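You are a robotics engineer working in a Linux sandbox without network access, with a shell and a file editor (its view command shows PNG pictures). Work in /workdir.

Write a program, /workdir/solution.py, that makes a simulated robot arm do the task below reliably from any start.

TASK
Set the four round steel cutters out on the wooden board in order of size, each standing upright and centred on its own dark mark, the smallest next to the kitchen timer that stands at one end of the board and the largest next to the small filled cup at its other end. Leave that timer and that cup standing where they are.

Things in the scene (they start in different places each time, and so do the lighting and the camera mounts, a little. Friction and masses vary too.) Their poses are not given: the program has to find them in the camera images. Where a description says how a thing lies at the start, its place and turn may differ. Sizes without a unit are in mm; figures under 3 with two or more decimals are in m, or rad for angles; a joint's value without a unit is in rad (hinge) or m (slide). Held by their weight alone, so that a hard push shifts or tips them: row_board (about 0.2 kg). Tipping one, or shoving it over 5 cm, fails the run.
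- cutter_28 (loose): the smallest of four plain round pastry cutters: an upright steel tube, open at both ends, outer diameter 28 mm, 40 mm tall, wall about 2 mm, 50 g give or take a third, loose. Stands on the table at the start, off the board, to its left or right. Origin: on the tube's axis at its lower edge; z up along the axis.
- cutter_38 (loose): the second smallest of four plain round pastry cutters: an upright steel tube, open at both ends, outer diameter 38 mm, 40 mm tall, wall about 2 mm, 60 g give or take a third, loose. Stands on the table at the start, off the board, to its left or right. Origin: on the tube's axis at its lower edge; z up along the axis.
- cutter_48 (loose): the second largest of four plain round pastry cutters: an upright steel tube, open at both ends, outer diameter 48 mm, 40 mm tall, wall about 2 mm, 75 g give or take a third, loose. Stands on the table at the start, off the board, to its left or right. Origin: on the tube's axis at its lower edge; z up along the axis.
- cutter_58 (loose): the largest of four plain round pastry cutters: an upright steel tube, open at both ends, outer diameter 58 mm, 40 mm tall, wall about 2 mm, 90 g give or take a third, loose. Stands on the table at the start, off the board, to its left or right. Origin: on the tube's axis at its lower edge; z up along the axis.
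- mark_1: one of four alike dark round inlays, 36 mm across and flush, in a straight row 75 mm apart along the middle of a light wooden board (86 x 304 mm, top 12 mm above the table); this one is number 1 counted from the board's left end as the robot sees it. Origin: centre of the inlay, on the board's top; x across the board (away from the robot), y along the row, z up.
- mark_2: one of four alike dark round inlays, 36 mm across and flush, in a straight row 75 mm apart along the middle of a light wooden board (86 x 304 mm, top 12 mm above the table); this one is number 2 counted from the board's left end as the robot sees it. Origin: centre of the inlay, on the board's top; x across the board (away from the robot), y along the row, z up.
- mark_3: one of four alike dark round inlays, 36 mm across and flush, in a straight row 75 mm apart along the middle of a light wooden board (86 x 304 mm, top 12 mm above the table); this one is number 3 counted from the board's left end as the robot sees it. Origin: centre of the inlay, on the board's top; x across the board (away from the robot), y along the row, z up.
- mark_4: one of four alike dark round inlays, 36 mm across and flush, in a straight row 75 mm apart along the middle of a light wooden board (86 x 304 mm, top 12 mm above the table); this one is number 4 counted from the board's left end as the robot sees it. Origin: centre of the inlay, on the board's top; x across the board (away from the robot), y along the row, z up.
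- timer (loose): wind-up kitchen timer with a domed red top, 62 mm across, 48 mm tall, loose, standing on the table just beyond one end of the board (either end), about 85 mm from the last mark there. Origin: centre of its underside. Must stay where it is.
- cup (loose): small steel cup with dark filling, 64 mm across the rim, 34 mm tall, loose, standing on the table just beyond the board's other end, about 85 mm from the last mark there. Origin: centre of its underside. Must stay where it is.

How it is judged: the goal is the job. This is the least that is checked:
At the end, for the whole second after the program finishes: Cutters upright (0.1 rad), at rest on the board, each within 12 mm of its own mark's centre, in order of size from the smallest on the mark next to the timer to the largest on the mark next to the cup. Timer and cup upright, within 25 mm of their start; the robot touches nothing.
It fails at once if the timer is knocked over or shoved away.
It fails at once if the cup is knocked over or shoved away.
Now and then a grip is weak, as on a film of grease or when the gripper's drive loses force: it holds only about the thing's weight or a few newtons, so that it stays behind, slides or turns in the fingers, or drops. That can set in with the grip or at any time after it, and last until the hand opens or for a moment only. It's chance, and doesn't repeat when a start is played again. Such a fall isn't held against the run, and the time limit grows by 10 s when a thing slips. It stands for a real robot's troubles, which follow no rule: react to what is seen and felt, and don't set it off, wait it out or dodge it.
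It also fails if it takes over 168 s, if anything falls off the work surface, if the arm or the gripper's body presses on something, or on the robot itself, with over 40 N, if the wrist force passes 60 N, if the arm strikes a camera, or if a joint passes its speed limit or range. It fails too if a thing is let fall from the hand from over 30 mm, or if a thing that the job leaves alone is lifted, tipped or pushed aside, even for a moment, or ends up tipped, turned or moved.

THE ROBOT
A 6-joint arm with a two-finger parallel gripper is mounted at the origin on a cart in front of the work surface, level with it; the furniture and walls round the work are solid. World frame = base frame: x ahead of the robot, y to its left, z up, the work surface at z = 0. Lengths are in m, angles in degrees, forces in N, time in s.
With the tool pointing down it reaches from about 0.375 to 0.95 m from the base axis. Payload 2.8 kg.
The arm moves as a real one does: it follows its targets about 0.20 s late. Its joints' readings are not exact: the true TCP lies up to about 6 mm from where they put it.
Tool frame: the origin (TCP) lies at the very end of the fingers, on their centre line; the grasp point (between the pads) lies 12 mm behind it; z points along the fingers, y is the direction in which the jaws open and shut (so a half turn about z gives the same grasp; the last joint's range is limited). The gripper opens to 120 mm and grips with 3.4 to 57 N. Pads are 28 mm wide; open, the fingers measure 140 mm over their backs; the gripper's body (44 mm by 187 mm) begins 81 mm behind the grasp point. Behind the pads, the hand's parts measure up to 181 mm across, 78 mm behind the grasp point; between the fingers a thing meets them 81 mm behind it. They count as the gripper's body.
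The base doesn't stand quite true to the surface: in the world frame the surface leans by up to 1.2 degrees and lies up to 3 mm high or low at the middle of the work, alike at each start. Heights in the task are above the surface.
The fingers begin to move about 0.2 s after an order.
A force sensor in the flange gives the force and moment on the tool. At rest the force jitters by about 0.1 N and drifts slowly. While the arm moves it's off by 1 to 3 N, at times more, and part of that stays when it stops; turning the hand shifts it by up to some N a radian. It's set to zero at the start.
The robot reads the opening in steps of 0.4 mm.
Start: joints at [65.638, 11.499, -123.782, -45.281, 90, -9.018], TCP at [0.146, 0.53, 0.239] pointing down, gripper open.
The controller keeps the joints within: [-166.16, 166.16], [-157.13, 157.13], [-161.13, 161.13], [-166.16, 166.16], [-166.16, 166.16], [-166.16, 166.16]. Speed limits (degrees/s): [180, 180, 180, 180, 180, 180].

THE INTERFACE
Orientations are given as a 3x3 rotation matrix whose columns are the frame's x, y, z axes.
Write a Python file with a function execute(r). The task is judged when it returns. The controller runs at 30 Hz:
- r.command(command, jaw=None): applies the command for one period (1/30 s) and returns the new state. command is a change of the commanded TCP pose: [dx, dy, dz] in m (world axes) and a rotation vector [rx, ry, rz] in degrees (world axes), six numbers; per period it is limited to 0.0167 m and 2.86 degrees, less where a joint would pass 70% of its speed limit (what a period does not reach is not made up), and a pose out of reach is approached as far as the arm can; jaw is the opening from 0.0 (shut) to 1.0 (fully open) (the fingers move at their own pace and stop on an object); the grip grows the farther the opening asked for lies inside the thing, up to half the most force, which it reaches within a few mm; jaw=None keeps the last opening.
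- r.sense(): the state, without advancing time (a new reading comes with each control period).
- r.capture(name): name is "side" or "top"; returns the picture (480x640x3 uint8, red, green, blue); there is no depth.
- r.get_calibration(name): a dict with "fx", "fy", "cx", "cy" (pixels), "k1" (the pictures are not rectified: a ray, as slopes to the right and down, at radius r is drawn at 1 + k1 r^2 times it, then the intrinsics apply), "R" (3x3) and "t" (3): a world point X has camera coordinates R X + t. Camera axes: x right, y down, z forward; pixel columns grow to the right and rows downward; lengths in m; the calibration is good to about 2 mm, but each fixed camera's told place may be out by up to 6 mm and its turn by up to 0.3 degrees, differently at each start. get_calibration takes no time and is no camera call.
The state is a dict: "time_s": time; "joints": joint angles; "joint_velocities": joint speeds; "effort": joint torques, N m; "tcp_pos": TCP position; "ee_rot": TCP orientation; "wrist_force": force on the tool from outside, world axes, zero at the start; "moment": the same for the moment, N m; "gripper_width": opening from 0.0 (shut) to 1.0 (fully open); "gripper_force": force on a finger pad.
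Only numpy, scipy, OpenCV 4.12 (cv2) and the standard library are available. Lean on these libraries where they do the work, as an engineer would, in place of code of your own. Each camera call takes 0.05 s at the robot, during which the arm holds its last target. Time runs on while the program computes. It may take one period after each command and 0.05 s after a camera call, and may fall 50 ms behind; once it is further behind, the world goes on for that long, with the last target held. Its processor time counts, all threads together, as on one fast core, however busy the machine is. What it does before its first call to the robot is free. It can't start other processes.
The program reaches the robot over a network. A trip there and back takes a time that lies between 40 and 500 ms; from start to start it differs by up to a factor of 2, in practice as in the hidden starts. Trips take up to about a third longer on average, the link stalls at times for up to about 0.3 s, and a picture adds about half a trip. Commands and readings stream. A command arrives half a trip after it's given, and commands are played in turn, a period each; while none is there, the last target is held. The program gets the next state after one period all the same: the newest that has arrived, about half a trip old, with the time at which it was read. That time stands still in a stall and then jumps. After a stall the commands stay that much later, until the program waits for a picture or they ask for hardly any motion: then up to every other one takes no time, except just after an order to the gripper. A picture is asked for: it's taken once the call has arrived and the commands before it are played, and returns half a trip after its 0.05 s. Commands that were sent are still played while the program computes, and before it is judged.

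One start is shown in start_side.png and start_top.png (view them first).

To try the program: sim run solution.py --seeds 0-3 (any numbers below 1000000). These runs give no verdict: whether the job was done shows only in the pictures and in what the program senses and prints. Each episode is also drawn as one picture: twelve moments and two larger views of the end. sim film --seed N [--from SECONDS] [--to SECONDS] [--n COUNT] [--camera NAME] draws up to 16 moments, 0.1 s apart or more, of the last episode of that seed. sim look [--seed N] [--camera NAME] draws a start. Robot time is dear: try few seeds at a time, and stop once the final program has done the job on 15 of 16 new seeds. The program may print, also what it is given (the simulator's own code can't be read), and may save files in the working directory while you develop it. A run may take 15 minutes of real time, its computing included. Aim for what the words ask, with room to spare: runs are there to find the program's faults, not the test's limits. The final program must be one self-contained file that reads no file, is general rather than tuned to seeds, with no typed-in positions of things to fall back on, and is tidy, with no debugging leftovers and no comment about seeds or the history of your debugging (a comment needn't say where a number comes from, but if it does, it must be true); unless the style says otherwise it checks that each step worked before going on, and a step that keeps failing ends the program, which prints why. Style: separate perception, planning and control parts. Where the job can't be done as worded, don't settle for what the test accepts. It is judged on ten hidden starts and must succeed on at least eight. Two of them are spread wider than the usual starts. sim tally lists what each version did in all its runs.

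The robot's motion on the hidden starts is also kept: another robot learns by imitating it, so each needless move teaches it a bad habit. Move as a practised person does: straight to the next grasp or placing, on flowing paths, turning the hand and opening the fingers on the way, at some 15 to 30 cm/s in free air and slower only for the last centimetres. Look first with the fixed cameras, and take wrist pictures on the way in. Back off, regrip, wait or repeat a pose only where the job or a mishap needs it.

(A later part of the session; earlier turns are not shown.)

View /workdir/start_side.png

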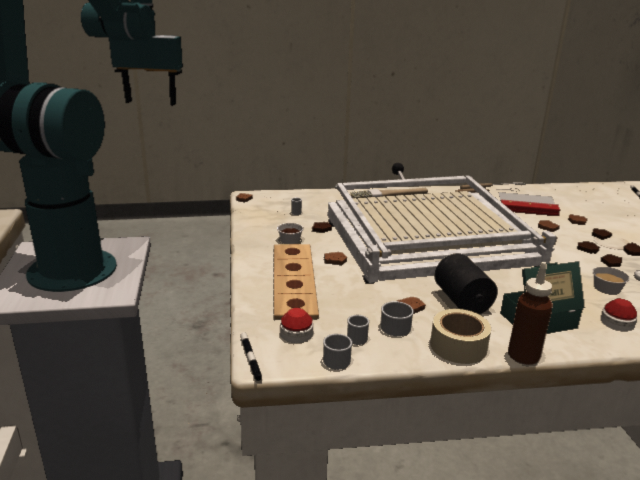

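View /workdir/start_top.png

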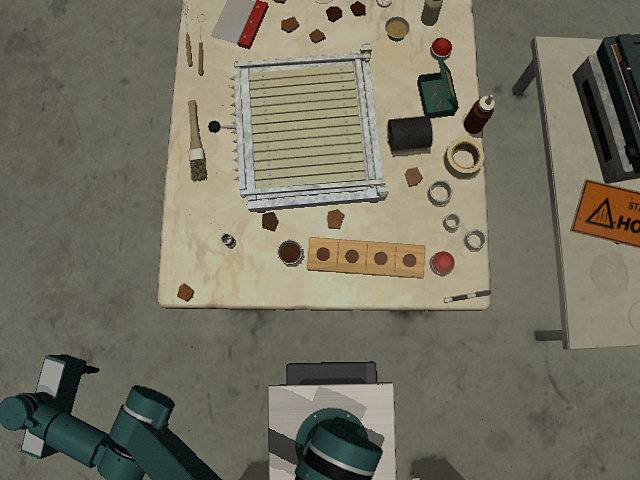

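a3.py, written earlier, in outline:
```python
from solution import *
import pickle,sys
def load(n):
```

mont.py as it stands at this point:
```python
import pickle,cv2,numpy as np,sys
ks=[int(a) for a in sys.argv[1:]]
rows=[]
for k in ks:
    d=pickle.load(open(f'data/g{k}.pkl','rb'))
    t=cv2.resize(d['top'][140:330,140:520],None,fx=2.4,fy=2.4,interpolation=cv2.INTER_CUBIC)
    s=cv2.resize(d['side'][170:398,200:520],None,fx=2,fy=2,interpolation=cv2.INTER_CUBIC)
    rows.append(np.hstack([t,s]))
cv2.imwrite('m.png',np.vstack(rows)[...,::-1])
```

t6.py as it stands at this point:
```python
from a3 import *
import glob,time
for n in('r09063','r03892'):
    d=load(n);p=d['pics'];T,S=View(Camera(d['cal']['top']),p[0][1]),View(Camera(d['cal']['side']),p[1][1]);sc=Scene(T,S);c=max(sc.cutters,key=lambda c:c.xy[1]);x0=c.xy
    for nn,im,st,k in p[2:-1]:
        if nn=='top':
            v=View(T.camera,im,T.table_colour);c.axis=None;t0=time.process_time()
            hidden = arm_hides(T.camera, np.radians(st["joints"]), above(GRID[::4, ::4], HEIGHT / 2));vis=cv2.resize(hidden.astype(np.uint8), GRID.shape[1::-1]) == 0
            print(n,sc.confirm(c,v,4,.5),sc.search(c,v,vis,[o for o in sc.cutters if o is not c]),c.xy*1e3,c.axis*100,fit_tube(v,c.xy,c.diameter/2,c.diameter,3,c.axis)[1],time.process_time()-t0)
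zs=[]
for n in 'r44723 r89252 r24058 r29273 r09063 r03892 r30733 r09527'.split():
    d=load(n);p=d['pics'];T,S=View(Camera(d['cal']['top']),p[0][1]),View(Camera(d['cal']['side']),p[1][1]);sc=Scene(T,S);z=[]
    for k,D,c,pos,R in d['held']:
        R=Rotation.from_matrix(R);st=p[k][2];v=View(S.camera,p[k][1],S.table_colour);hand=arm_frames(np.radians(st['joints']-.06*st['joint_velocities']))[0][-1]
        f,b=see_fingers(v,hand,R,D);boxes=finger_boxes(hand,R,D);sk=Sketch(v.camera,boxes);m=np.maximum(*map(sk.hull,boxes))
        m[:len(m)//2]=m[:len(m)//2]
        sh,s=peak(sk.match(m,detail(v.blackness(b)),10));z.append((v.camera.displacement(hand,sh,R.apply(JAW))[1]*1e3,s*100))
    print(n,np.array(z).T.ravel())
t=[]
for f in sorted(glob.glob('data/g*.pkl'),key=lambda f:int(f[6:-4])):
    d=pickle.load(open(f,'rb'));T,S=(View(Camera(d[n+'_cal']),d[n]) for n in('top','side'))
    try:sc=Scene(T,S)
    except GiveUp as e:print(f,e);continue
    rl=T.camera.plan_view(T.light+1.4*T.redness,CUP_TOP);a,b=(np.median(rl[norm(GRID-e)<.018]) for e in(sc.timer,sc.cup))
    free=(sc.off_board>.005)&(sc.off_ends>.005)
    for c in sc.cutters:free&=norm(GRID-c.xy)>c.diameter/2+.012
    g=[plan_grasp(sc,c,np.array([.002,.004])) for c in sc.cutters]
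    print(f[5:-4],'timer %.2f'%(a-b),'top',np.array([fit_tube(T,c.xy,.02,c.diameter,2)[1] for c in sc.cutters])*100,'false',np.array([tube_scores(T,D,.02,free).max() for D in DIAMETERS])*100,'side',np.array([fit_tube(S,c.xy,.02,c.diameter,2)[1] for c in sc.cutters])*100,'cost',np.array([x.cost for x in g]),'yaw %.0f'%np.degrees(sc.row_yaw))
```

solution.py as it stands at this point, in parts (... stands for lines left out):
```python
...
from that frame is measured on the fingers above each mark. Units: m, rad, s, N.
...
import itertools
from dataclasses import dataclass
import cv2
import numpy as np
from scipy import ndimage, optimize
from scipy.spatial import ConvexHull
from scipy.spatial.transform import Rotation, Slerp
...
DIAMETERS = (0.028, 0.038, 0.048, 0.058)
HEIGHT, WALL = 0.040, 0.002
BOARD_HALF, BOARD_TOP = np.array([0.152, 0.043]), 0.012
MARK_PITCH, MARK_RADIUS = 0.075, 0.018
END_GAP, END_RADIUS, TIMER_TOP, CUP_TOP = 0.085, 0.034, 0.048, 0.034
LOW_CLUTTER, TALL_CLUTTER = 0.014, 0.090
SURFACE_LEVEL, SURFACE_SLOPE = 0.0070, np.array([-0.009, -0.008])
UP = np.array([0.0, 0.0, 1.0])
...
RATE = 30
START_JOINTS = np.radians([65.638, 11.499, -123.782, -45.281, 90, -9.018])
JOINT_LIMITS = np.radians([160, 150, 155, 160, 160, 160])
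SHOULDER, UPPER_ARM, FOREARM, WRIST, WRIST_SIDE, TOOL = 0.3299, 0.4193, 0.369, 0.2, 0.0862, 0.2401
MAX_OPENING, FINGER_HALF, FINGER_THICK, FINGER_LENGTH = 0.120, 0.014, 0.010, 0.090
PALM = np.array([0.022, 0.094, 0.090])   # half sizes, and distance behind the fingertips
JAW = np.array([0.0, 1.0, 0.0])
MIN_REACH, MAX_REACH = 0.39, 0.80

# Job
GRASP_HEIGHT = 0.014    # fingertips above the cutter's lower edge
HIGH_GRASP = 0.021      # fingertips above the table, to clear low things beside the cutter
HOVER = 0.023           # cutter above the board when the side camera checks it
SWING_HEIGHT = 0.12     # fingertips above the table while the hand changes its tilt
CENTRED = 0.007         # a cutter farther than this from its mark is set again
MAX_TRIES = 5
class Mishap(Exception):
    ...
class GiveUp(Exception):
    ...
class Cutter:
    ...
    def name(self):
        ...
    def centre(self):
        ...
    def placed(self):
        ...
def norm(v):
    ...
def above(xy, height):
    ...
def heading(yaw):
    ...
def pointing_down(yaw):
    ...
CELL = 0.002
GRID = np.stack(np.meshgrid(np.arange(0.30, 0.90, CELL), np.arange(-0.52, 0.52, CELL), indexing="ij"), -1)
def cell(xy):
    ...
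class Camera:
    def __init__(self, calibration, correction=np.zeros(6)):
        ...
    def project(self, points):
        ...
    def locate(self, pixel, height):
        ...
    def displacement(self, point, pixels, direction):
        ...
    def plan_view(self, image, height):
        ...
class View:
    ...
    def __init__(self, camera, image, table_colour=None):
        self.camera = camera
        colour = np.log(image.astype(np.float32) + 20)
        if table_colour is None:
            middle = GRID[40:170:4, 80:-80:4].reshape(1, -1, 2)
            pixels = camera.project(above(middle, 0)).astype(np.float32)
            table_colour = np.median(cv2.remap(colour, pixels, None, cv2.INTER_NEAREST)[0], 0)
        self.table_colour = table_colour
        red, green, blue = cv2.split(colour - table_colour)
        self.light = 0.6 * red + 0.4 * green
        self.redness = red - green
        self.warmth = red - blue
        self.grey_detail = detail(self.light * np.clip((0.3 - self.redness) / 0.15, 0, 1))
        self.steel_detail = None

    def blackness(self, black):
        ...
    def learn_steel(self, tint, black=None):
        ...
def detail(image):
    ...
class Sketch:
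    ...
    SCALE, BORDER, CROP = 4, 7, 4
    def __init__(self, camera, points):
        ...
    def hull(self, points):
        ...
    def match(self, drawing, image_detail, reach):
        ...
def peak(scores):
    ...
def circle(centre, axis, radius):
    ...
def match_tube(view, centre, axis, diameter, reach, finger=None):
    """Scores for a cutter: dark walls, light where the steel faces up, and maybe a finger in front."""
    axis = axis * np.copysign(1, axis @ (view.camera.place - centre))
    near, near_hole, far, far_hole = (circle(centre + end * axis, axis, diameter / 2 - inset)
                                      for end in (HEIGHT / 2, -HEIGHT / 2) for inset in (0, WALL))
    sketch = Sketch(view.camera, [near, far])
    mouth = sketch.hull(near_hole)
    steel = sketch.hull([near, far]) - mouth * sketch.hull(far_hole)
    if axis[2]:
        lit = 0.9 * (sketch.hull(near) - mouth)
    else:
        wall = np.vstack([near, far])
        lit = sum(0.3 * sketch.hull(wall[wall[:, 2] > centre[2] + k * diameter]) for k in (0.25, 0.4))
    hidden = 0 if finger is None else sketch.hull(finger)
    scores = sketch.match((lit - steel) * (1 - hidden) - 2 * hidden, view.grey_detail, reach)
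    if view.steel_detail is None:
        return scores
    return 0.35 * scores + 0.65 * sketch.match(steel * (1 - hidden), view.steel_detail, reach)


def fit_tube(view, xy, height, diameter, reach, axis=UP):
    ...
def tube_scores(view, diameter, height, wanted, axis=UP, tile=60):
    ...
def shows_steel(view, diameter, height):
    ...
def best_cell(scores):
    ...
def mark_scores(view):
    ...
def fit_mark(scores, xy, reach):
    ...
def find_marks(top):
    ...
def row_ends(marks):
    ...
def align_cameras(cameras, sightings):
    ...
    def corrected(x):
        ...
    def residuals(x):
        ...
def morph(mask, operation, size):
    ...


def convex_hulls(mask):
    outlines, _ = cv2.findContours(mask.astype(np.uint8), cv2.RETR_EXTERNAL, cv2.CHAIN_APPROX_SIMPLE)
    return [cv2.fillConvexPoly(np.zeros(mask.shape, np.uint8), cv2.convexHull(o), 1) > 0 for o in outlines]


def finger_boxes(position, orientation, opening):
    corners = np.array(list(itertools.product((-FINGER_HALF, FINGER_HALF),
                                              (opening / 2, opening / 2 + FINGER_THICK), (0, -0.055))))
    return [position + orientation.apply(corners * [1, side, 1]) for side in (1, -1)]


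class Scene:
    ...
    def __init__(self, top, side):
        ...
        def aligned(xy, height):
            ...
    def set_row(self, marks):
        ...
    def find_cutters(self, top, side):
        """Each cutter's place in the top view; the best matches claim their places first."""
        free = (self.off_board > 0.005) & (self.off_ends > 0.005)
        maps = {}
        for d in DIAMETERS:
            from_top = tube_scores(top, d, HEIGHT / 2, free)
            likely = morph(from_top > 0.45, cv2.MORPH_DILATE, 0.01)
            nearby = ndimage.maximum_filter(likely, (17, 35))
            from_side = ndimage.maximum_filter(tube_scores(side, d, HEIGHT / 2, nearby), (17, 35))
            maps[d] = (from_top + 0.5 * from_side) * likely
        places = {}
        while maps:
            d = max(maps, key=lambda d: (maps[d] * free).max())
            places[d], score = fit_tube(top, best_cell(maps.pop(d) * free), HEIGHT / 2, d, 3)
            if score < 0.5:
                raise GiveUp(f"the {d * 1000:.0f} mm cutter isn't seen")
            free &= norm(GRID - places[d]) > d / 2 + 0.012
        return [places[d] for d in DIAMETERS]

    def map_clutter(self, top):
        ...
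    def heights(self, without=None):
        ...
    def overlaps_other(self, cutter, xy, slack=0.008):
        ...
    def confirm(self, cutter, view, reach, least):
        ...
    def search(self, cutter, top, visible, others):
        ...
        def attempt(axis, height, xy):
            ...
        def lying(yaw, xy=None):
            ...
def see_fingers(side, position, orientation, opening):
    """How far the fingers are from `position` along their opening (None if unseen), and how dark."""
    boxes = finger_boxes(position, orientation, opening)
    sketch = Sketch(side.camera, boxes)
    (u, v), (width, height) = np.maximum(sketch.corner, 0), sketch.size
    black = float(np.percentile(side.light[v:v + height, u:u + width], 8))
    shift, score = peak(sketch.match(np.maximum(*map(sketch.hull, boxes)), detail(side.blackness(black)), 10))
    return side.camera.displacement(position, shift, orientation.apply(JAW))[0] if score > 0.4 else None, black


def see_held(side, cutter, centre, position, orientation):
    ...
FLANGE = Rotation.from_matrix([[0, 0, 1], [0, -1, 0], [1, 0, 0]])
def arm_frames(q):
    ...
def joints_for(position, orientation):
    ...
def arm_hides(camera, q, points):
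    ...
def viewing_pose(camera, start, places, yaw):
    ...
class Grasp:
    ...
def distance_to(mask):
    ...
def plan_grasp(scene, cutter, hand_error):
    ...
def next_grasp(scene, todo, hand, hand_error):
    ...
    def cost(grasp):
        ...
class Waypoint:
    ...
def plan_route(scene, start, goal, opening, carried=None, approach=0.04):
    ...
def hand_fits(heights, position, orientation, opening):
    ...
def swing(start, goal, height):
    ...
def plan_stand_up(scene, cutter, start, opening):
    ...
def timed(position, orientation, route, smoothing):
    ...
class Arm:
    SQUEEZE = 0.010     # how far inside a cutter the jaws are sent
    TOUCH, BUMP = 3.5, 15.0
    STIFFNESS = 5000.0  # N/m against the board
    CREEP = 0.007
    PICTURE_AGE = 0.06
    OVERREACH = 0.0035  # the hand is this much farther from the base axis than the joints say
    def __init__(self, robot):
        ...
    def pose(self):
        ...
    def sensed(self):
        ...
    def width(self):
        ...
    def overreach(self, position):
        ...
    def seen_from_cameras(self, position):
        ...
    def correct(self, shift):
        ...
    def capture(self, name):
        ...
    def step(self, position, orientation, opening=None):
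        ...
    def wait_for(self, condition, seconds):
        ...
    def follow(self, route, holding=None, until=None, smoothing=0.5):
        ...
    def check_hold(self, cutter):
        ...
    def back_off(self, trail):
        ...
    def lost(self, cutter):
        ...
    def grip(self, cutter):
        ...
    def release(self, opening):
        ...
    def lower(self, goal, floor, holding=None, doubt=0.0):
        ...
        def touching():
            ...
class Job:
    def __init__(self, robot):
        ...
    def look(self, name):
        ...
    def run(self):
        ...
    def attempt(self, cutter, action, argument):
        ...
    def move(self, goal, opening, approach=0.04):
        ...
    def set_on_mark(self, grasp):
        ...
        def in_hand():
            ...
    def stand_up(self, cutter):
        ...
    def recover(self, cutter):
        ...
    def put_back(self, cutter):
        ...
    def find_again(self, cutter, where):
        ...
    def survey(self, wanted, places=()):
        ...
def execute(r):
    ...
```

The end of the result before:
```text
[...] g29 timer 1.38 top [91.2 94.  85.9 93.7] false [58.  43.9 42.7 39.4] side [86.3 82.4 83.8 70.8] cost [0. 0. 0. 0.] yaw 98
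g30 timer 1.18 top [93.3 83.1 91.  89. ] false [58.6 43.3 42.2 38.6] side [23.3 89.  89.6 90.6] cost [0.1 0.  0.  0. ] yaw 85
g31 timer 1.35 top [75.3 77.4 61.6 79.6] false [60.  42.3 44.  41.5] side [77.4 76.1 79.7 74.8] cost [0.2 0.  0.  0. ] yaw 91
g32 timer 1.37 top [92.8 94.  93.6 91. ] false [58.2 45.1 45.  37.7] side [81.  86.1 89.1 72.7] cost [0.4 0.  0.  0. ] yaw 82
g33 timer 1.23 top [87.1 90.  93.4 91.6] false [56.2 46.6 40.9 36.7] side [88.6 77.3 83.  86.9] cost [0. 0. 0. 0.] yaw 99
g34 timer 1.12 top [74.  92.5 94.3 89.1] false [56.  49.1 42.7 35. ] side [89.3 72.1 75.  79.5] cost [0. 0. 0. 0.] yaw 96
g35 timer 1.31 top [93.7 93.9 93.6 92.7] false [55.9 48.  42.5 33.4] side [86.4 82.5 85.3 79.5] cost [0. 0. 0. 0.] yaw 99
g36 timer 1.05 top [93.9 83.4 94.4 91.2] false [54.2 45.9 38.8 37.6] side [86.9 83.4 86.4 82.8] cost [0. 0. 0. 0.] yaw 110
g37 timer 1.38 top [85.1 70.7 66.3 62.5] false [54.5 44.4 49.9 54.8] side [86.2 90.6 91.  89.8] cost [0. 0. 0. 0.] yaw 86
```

```bash
cd /workdir; cat > t7.py <<'E'
from a3 import *
rows=[]
for k in (14,20,31,37,25):
    d=pickle.load(open(f'data/g{k}.pkl','rb'));T,S=(View(Camera(d[n+'_cal']),d[n]) for n in('top','side'));sc=Scene(T,S)
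    free=(sc.off_board>.005)&(sc.off_ends>.005)
    for c in sc.cutters:free&=norm(GRID-c.xy)>c.diameter/2+.012
    pts=[c.xy for c in sc.cutters]+[best_cell(tube_scores(T,D,.02,free)) for D in DIAMETERS[::3]];print(np.array(pts[4:])*1e3);t=[]
    for xy in pts:
        f=lambda a,cam=T.camera:cv2.resize(cv2.getRectSubPix(a,(39,39),tuple(np.round(cam.project(above(xy,.02))))),None,fx=4,fy=4,interpolation=0)
        t+=[f(d['top'])[...,::-1],np.repeat(np.clip(f(T.warmth)*400+128,0,255).astype(np.uint8)[...,None],3,2)]
    rows.append(np.hstack(t))
cv2.imwrite('m.png',np.vstack(rows))
E
python3 t7.py
```

View /workdir/m.png

```text
[[ 846.  308.]
 [ 750. -374.]]
[[ 846.  306.]
 [ 740. -382.]]
[[ 844.  304.]
 [ 740. -384.]]
[[ 850.  308.]
 [ 752. -376.]]
[[ 846.  300.]
 [ 744. -386.]]
```

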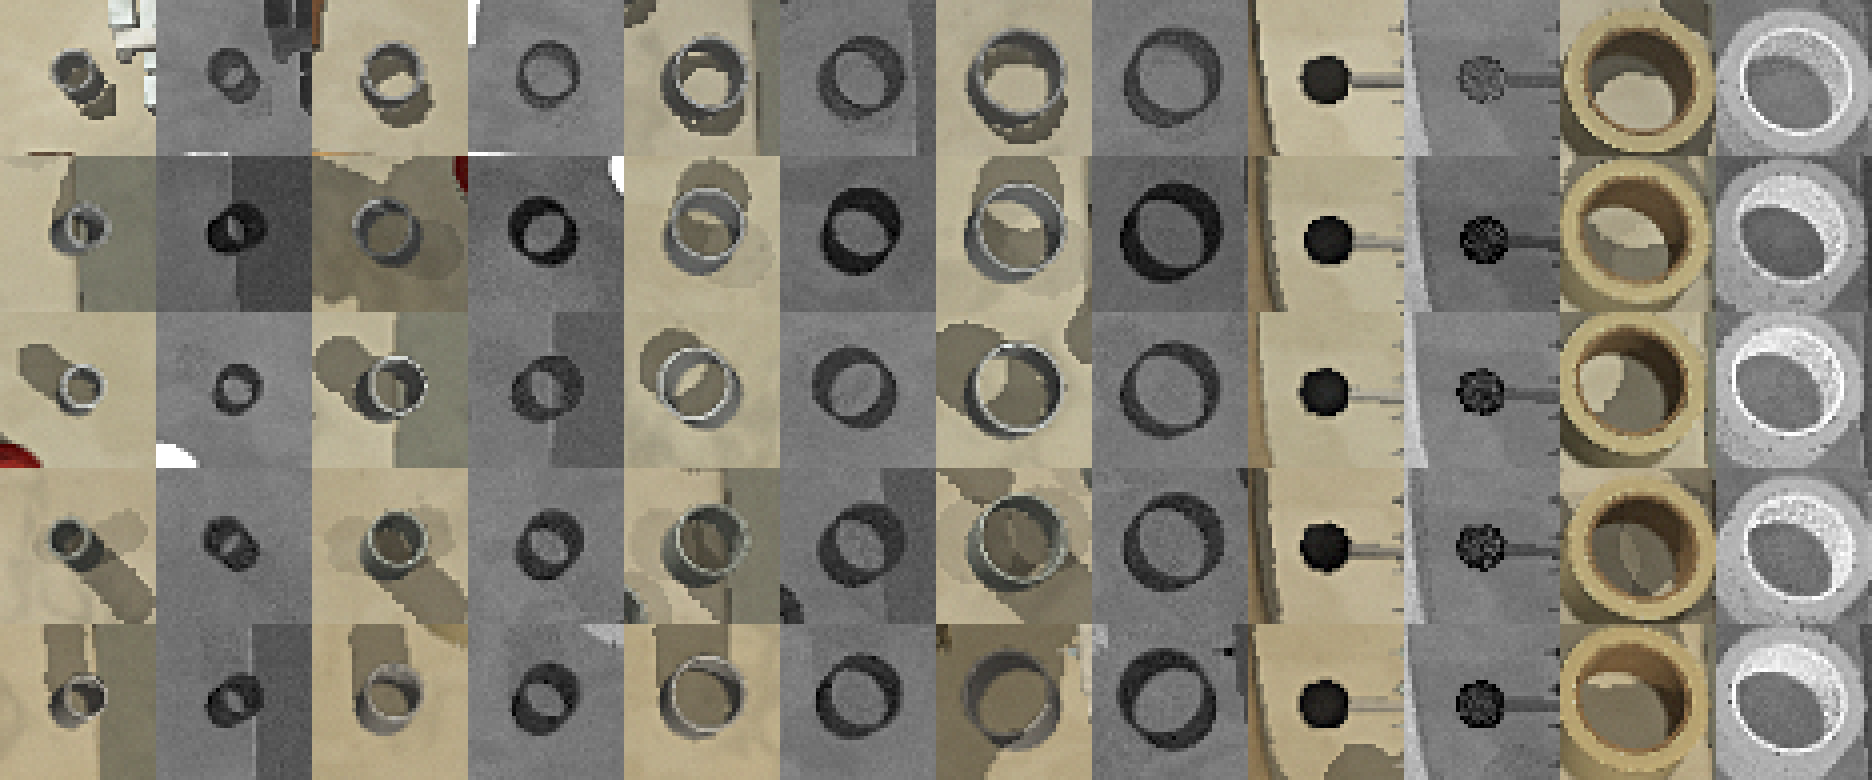

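```bash
cd /workdir; cat > e5.py <<'E'
exec(open('ed.py').read())
rep("        self.steel_detail = None\n","        self.steel_detail = detail(np.clip(-self.warmth, -0.1, 0.2))\n        self.tint = None\n")
rep('''    if view.steel_detail is None:
        return scores
    return 0.35 * scores + 0.65 * sketch.match(steel * (1 - hidden), view.steel_detail, reach)
''','''    with_colour = 0.35 * scores + 0.65 * sketch.match(steel * (1 - hidden), view.steel_detail, reach)
    return np.maximum(scores, with_colour) if view.tint is None else with_colour
''')
rep('''and maybe a finger in front."""''','''cool in colour.

    Colour only counts where it helps until the steel's tint is known. A finger may hide a part.
    """''')
rep("def finger_boxes(position, orientation, opening):","def finger_boxes(position, orientation, opening, length=FINGER_LENGTH):")
rep("(0, -0.055))))","(0, -length))))")
rep("    sketch = Sketch(side.camera, boxes)\n","    sketch = Sketch(side.camera, finger_boxes(position, orientation, opening, 0.04))\n")
rep("free = (self.off_board > 0.005) & (self.off_ends > 0.005)","free = (self.off_board > 0.005) & (self.off_ends > 0.005) & (norm(GRID) < MAX_REACH)")
rep("0.39, 0.80","0.39, 0.86")
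open('solution.py','w').write(s)
E
python3 e5.py; sed -i 's/sk=Sketch(v.camera,boxes)/sk=Sketch(v.camera,finger_boxes(hand,R,D,.04))/; s/(sc.off_ends>.005)$/(sc.off_ends>.005)\&(norm(GRID)<.86)/' t6.py; OMP_NUM_THREADS=1 python3 t6.py;OMP_NUM_THREADS=1 python3 t4.py r44723 r89252 r24058 r29273 r09063 r03892 r30733 r09527
```

```text
r09063 False True [548.7 294.4] [54.5 83.9  0. ] 0.9265990853309631 0.3820827200000001
r09063 False True [546.  299.4] [ 5.2 99.9  0. ] 0.9415950179100037 0.34709017499999995
r03892 False True [537.1 325.5] [99.9 -5.2  0. ] 0.8060579895973206 0.4316590720000004
r44723 [10.6  9.3  9.4  7.5 62.3 56.3 51.4 59. ]
r89252 [12.3 11.9 10.1  9.9 10.8 47.  54.1 53.6 51.1 54.6]
r24058 [23.2 14.4 12.8  8.8 58.1 62.2 70.4 72.6]
r29273 [10.8  5.7  6.6  8.8 75.  77.5 75.  69.2]
r09063 [ 4.1  5.1  3.1  4.8 73.7 71.5 78.5 76.1]
r03892 [ 6.   7.4  5.4  6.1 59.9 70.2 70.5 64.5]
r30733 [ 5.4  7.5  6.6  6.5 69.5 78.1 75.8 71.6]
r09527 [ 8.5  8.5  9.3  9.3 59.7 56.2 63.6 58.6]
g0 timer 1.30 top [81.8 90.5 92.1 85.6] false [41.5 44.5 42.  36.7] side [89.4 65.3 78.7 90.1] cost [0.  0.5 0.  0. ] yaw 103
g1 timer 1.33 top [92.6 86.6 89.3 89.7] false [46.7 39.6 51.2 33.6] side [87.8 89.9 90.4 88.7] cost [0. 0. 0. 0.] yaw 99
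g2 timer 1.32 top [84.4 89.7 83.2 86.4] false [46.2 49.7 41.5 42.1] side [84.6 79.7 79.5 81.1] cost [0. 0. 0. 0.] yaw 105
g3 timer 1.27 top [92.8 95.8 95.6 95.5] false [41.  49.6 41.1 40.7] side [90.6 89.7 82.5 82.2] cost [0. 0. 0. 0.] yaw 103
g4 timer 1.32 top [90.4 86.9 90.9 93.4] false [42.6 37.3 41.4 37.9] side [74.8 73.4 77.4 76. ] cost [0. 0. 0. 0.] yaw 93
g5 timer 1.31 top [94.3 94.4 92.  93.4] false [47.8 41.3 40.4 36. ] side [85.8 82.6 83.2 81.3] cost [0. 0. 0. 0.] yaw 92
g6 timer 1.02 top [90.6 91.7 89.6 85.7] false [45.7 43.7 39.9 39.4] side [91.8 89.  85.4 88.4] cost [0. 0. 0. 0.] yaw 88
g7 timer 1.33 top [93.8 94.7 93.4 91.2] false [40.4 34.8 42.3 30.6] side [87.6 80.2 78.1 85.2] cost [0. 0. 0. 0.] yaw 103
g8 timer 1.31 top [87.5 85.4 86.4 87.5] false [41.4 40.3 39.7 40.5] side [83.7 77.6 84.5 81.1] cost [0. 0. 0. 0.] yaw 93
g9 timer 1.34 top [94.  93.4 94.7 94.7] false [41.5 43.5 39.9 37.8] side [20.9 57.3 86.6 75.4] cost [0. 0. 0. 0.] yaw 84
g10 timer 1.16 top [95.3 93.6 89.2 90.6] false [46.7 46.9 35.  37.3] side [92.7 94.7 82.2 80.8] cost [0.  0.  0.4 0.4] yaw 98
g11 timer 1.36 top [91.9 87.  86.7 90.9] false [41.9 43.1 47.2 40.6] side [63.7 86.6 75.2 78.8] cost [0. 0. 0. 0.] yaw 96
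g12 timer 1.30 top [94.  89.6 92.4 90.2] false [46.8 45.6 43.1 39.8] side [89.1 84.8 86.6 84.1] cost [0. 0. 0. 0.] yaw 101
g13 timer 1.04 top [91.  94.1 84.7 90.4] false [41.5 48.3 37.8 35. ] side [92.2 87.4 89.5 91.4] cost [0.5 0.  0.  0. ] yaw 95
g14 timer 0.98 top [81.7 82.3 84.2 84.6] false [43.  52.  46.8 33. ] side [42.8 81.8 84.7 85.4] cost [0.7 0.3 0.  0. ] yaw 84
g15 timer 1.29 top [90.2 93.8 93.9 87.6] false [43.8 39.9 37.  39.2] side [81.6 78.  78.7 82.5] cost [0. 0. 0. 0.] yaw 95
g16 timer 1.33 top [89.3 88.  87.6 88.4] false [44.3 38.4 44.7 40.8] side [88.2 80.5 75.4 67.6] cost [0. 0. 0. 0.] yaw 86
g17 timer 1.07 top [86.  82.  83.5 84. ] false [40.5 51.8 44.1 37.4] side [76.2 40.9 74.8 75.2] cost [0.  0.  0.5 0. ] yaw 96
g18 timer 1.29 top [91.4 90.  88.4 94.4] false [44.7 38.  40.9 37.1] side [89.3 89.1 91.1 89.3] cost [0. 0. 0. 0.] yaw 104
g19 timer 1.33 top [92.6 90.9 86.9 94. ] false [39.9 38.6 40.1 36.5] side [74.2 76.9 81.2 80.1] cost [0. 0. 0. 0.] yaw 78
g20 timer 0.88 top [77.1 89.2 83.9 85.6] false [43.2 44.6 41.4 39.6] side [88.6 80.9 86.7 87.4] cost [0. 0. 0. 0.] yaw 92
g21 timer 1.36 top [87.5 83.5 86.9 84.9] false [42.7 39.5 39.2 35.4] side [85.6 86.9 83.9 82.7] cost [0. 0. 0. 0.] yaw 88
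g22 timer 1.29 top [91.  88.6 89.8 87.7] false [41.1 46.1 43.2 39.2] side [73.9 86.3 81.1 81. ] cost [0. 0. 0. 0.] yaw 92
g23 timer 1.33 top [95.  94.5 95.2 93.2] false [43.  49.4 41.5 34.9] side [86.5 70.7 72.7 64.8] cost [0. 0. 0. 0.] yaw 93
g24 timer 1.36 top [88.1 89.7 84.  90.1] false [45.3 39.3 44.  42.1] side [74.7 78.2 89.2 81.5] cost [0. 0. 0. 0.] yaw 97
g25 timer 1.38 top [83.6 85.9 85.  88.9] false [43.3 43.3 49.6 37.7] side [88.9 90.1 89.9 24. ] cost [0. 0. 0. 0.] yaw 91
g26 timer 1.33 top [91.7 91.3 90.7 91.1] false [45.7 45.9 37.  40.6] side [70.4 87.  69.7 88.4] cost [0. 0. 0. 0.] yaw 95
g27 timer 1.09 top [96.2 95.1 87.  95.3] false [41.6 39.3 44.8 39.2] side [87.3 88.4 88.9 49.2] cost [0. 0. 0. 0.] yaw 85
g28 timer 1.30 top [92.7 90.2 92.4 89.4] false [41.8 35.7 37.3 39.8] side [81.1 61.9 79.5 73.8] cost [0. 0. 0. 0.] yaw 85
g29 timer 1.38 top [91.1 94.  85.9 93.7] false [41.3 39.1 42.7 39.5] side [86.3 82.4 83.8 70.8] cost [0. 0. 0. 0.] yaw 98
g30 timer 1.18 top [93.3 83.1 91.  89. ] false [44.6 42.9 42.2 38.6] side [23.3 89.  89.7 90.6] cost [0.1 0.  0.  0. ] yaw 85
g31 timer 1.35 top [86.3 84.1 80.6 88.7] false [48.8 40.7 45.  43.1] side [77.4 76.2 79.4 74.9] cost [0.2 0.  0.  0. ] yaw 91
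g32 timer 1.37 top [92.6 93.9 93.6 92.6] false [44.  44.6 44.9 37.9] side [81.  86.2 89.1 72.8] cost [0.4 0.  0.  0. ] yaw 82
g33 timer 1.23 top [91.8 90.1 94.5 93.5] false [45.1 46.  41.  36. ] side [88.  77.6 83.2 87.4] cost [0. 0. 0. 0.] yaw 99
g34 timer 1.12 top [84.5 93.4 94.7 91.5] false [45.2 49.9 39.4 34.8] side [89.4 72.2 75.2 79.6] cost [0. 0. 0. 0.] yaw 96
g35 timer 1.31 top [93.7 93.9 93.6 92.7] false [43.7 39.5 42.5 33.2] side [86.4 82.6 85.2 79.6] cost [0. 0. 0. 0.] yaw 99
g36 timer 1.05 top [93.7 87.6 93.9 91.5] false [40.3 45.7 38.5 37.6] side [85.7 83.6 86.7 83. ] cost [0. 0. 0. 0.] yaw 110
g37 timer 1.38 top [90.1 86.3 80.9 82.8] false [42.7 42.9 52.  53.9] side [86.4 91.1 91.2 90.3] cost [0. 0. 0. 0.] yaw 86
r44723 0.058 7.1 -1.84 [-0.7  3.1] 0.66 [1.4 0.4 1.3] 0.05s
r44723 0.048 8.1 -1.88 [-0.8  4.5] 0.60 [ 2.  -1.2  1.7] 0.05s
r44723 0.028 3.8 -1.92 [-0.3  4.9] 0.68 [ 0.1 -1.   1.3] 0.05s
r44723 0.038 6.1 -1.90 [-1.   3.2] 0.59 [ 0.9 -0.5  1.3] 0.05s
    [(array([-0.2,  4.5]), 0.86), (array([-0.2,  2. ]), 0.83), (array([1.9, 1.1]), 0.79), (array([-0.1,  1. ]), 0.82)]
r89252 0.038 7.5 -1.95 [0.2 3.3] 0.60 [0.5 0.7 0.9] 0.04s
r89252 0.058 8.7 -1.91 [-1.3  5.5] 0.66 [ 1.2 -0.3  1.2] 0.04s
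r89252 0.048 5.7 -1.95 [-1.3  7.3] 0.60 [-0.2 -0.8  0.9] 0.05s
r89252 0.028 5.1 -1.96 [-0.5  4.4] 0.61 [-1.  -0.6  0.4] 0.04s
r89252 0.048 6.8 -1.95 [-0.4  5.8] 0.63 [0.1 0.5 1. ] 0.04s
    [(array([0. , 6.1]), 0.86), (array([-4.7,  2.8]), 0.85), (array([0.5, 4.1]), 0.85), (array([2.3, 3.3]), 0.84)]
r24058 0.028 3.9 -0.95 [0.2 1.6] 0.68 [0.4 0.3 0.7] 0.04s
r24058 0.038 6.3 -1.02 [-0.2  4. ] 0.71 [ 1.1 -0.8  1.3] 0.04s
r24058 0.058 5.9 -1.08 [-0.5  5.7] 0.73 [ 0.6 -0.2  0.6] 0.05s
r24058 0.048 2.9 -1.06 [-0.7  6.1] 0.51 [ 0.2 -0.9  1.1] 0.04s
    [(array([-3.8,  3.5]), 0.77), (array([2.2, 0.3]), 0.81), (array([0.9, 4.4]), 0.85), (array([3.6, 2.4]), 0.85)]
r29273 0.028 1.7 -1.11 [-0.4  2.6] 0.74 [1.3 0.3 1.8] 0.04s
r29273 0.038 -0.3 -1.11 [-0.8  4.3] 0.70 [-0.  -0.6  0.4] 0.04s
r29273 0.048 0.0 -1.11 [-1.   3.4] 0.60 [-0.9 -0.8  0.5] 0.05s
r29273 0.058 3.1 -1.11 [-0.6  3.9] 0.63 [ 1.1 -1.1  1.4] 0.05s
    [(array([-1.5, -0.7]), 0.9), (array([2.5, 3.6]), 0.88), (array([1.3, 5.3]), 0.84), (array([ 0.6, -0.3]), 0.84)]
r09063 0.028 1.2 -1.35 [-0.9 -0.5] 0.59 [-0.4  0.5  0.3] 0.05s
r09063 0.058 2.6 -1.32 [-1.7  1.7] 0.68 [ 0.4 -0.3  0.5] 0.05s
r09063 0.048 2.2 -1.37 [-0.8  2. ] 0.50 [ 0.6 -0.6  0.7] 0.05s
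r09063 0.038 2.7 -1.38 [-0.5  3. ] 0.54 [ 0.7 -0.5  1. ] 0.05s
    [(array([-4.4,  1. ]), 0.91), (array([ 0.4, -0.4]), 0.89), (array([0.8, 0.5]), 0.87), (array([0.6, 0.4]), 0.9)]
r03892 0.058 3.0 -2.02 [-0.2 -2.1] 0.64 [-0.2  0.5  0.5] 0.05s
r03892 0.028 2.8 -2.04 [-0.5  1.2] 0.57 [ 0.7 -0.3  0.7] 0.04s
r03892 0.038 2.4 -2.00 [-0.9  3.6] 0.58 [-0.6 -0.6  0.3] 0.05s
r03892 0.048 3.7 -2.04 [-0.6  3.2] 0.49 [ 1.  -0.9  1.4] 0.05s
    [(array([1.3, 1.5]), 0.9), (array([1.1, 1.7]), 0.88), (array([0.5, 0.1]), 0.89), (array([-4.7, -0.1]), 0.86)]
r30733 0.038 5.8 -1.35 [-0.2  1.5] 0.67 [0.9 0.2 1.1] 0.05s
r30733 0.028 5.7 -1.38 [-0.   2.4] 0.65 [ 0.9 -0.5  1.4] 0.04s
r30733 0.048 6.4 -1.36 [-0.9  3. ] 0.58 [ 1.1 -1.2  1.8] 0.05s
r30733 0.058 6.5 -1.34 [-1.5  3.1] 0.62 [ 0.5 -1.   1.1] 0.05s
    [(array([ 1.6, -0.2]), 0.93), (array([-2.5,  0.9]), 0.9), (array([0.5, 0.6]), 0.92), (array([0.3, 0.5]), 0.92)]
r09527 0.038 5.5 -1.97 [-0.2  1.5] 0.64 [0.7 0.1 0.8] 0.05s
r09527 0.048 4.1 -1.96 [-0.7  1.9] 0.54 [-0.4 -0.1  0.2] 0.04s
r09527 0.028 6.9 -1.96 [-0.4  2.9] 0.59 [ 0.8 -0.5  0.8] 0.04s
r09527 0.058 6.1 -1.96 [-1.3  3. ] 0.56 [ 0.6 -2.1  1.9] 0.05s
    [(array([ 1.7, -1.7]), 0.88), (array([-2.1,  0.3]), 0.87), (array([-0.2,  3.3]), 0.88), (array([-0.7,  0.5]), 0.8)]
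```

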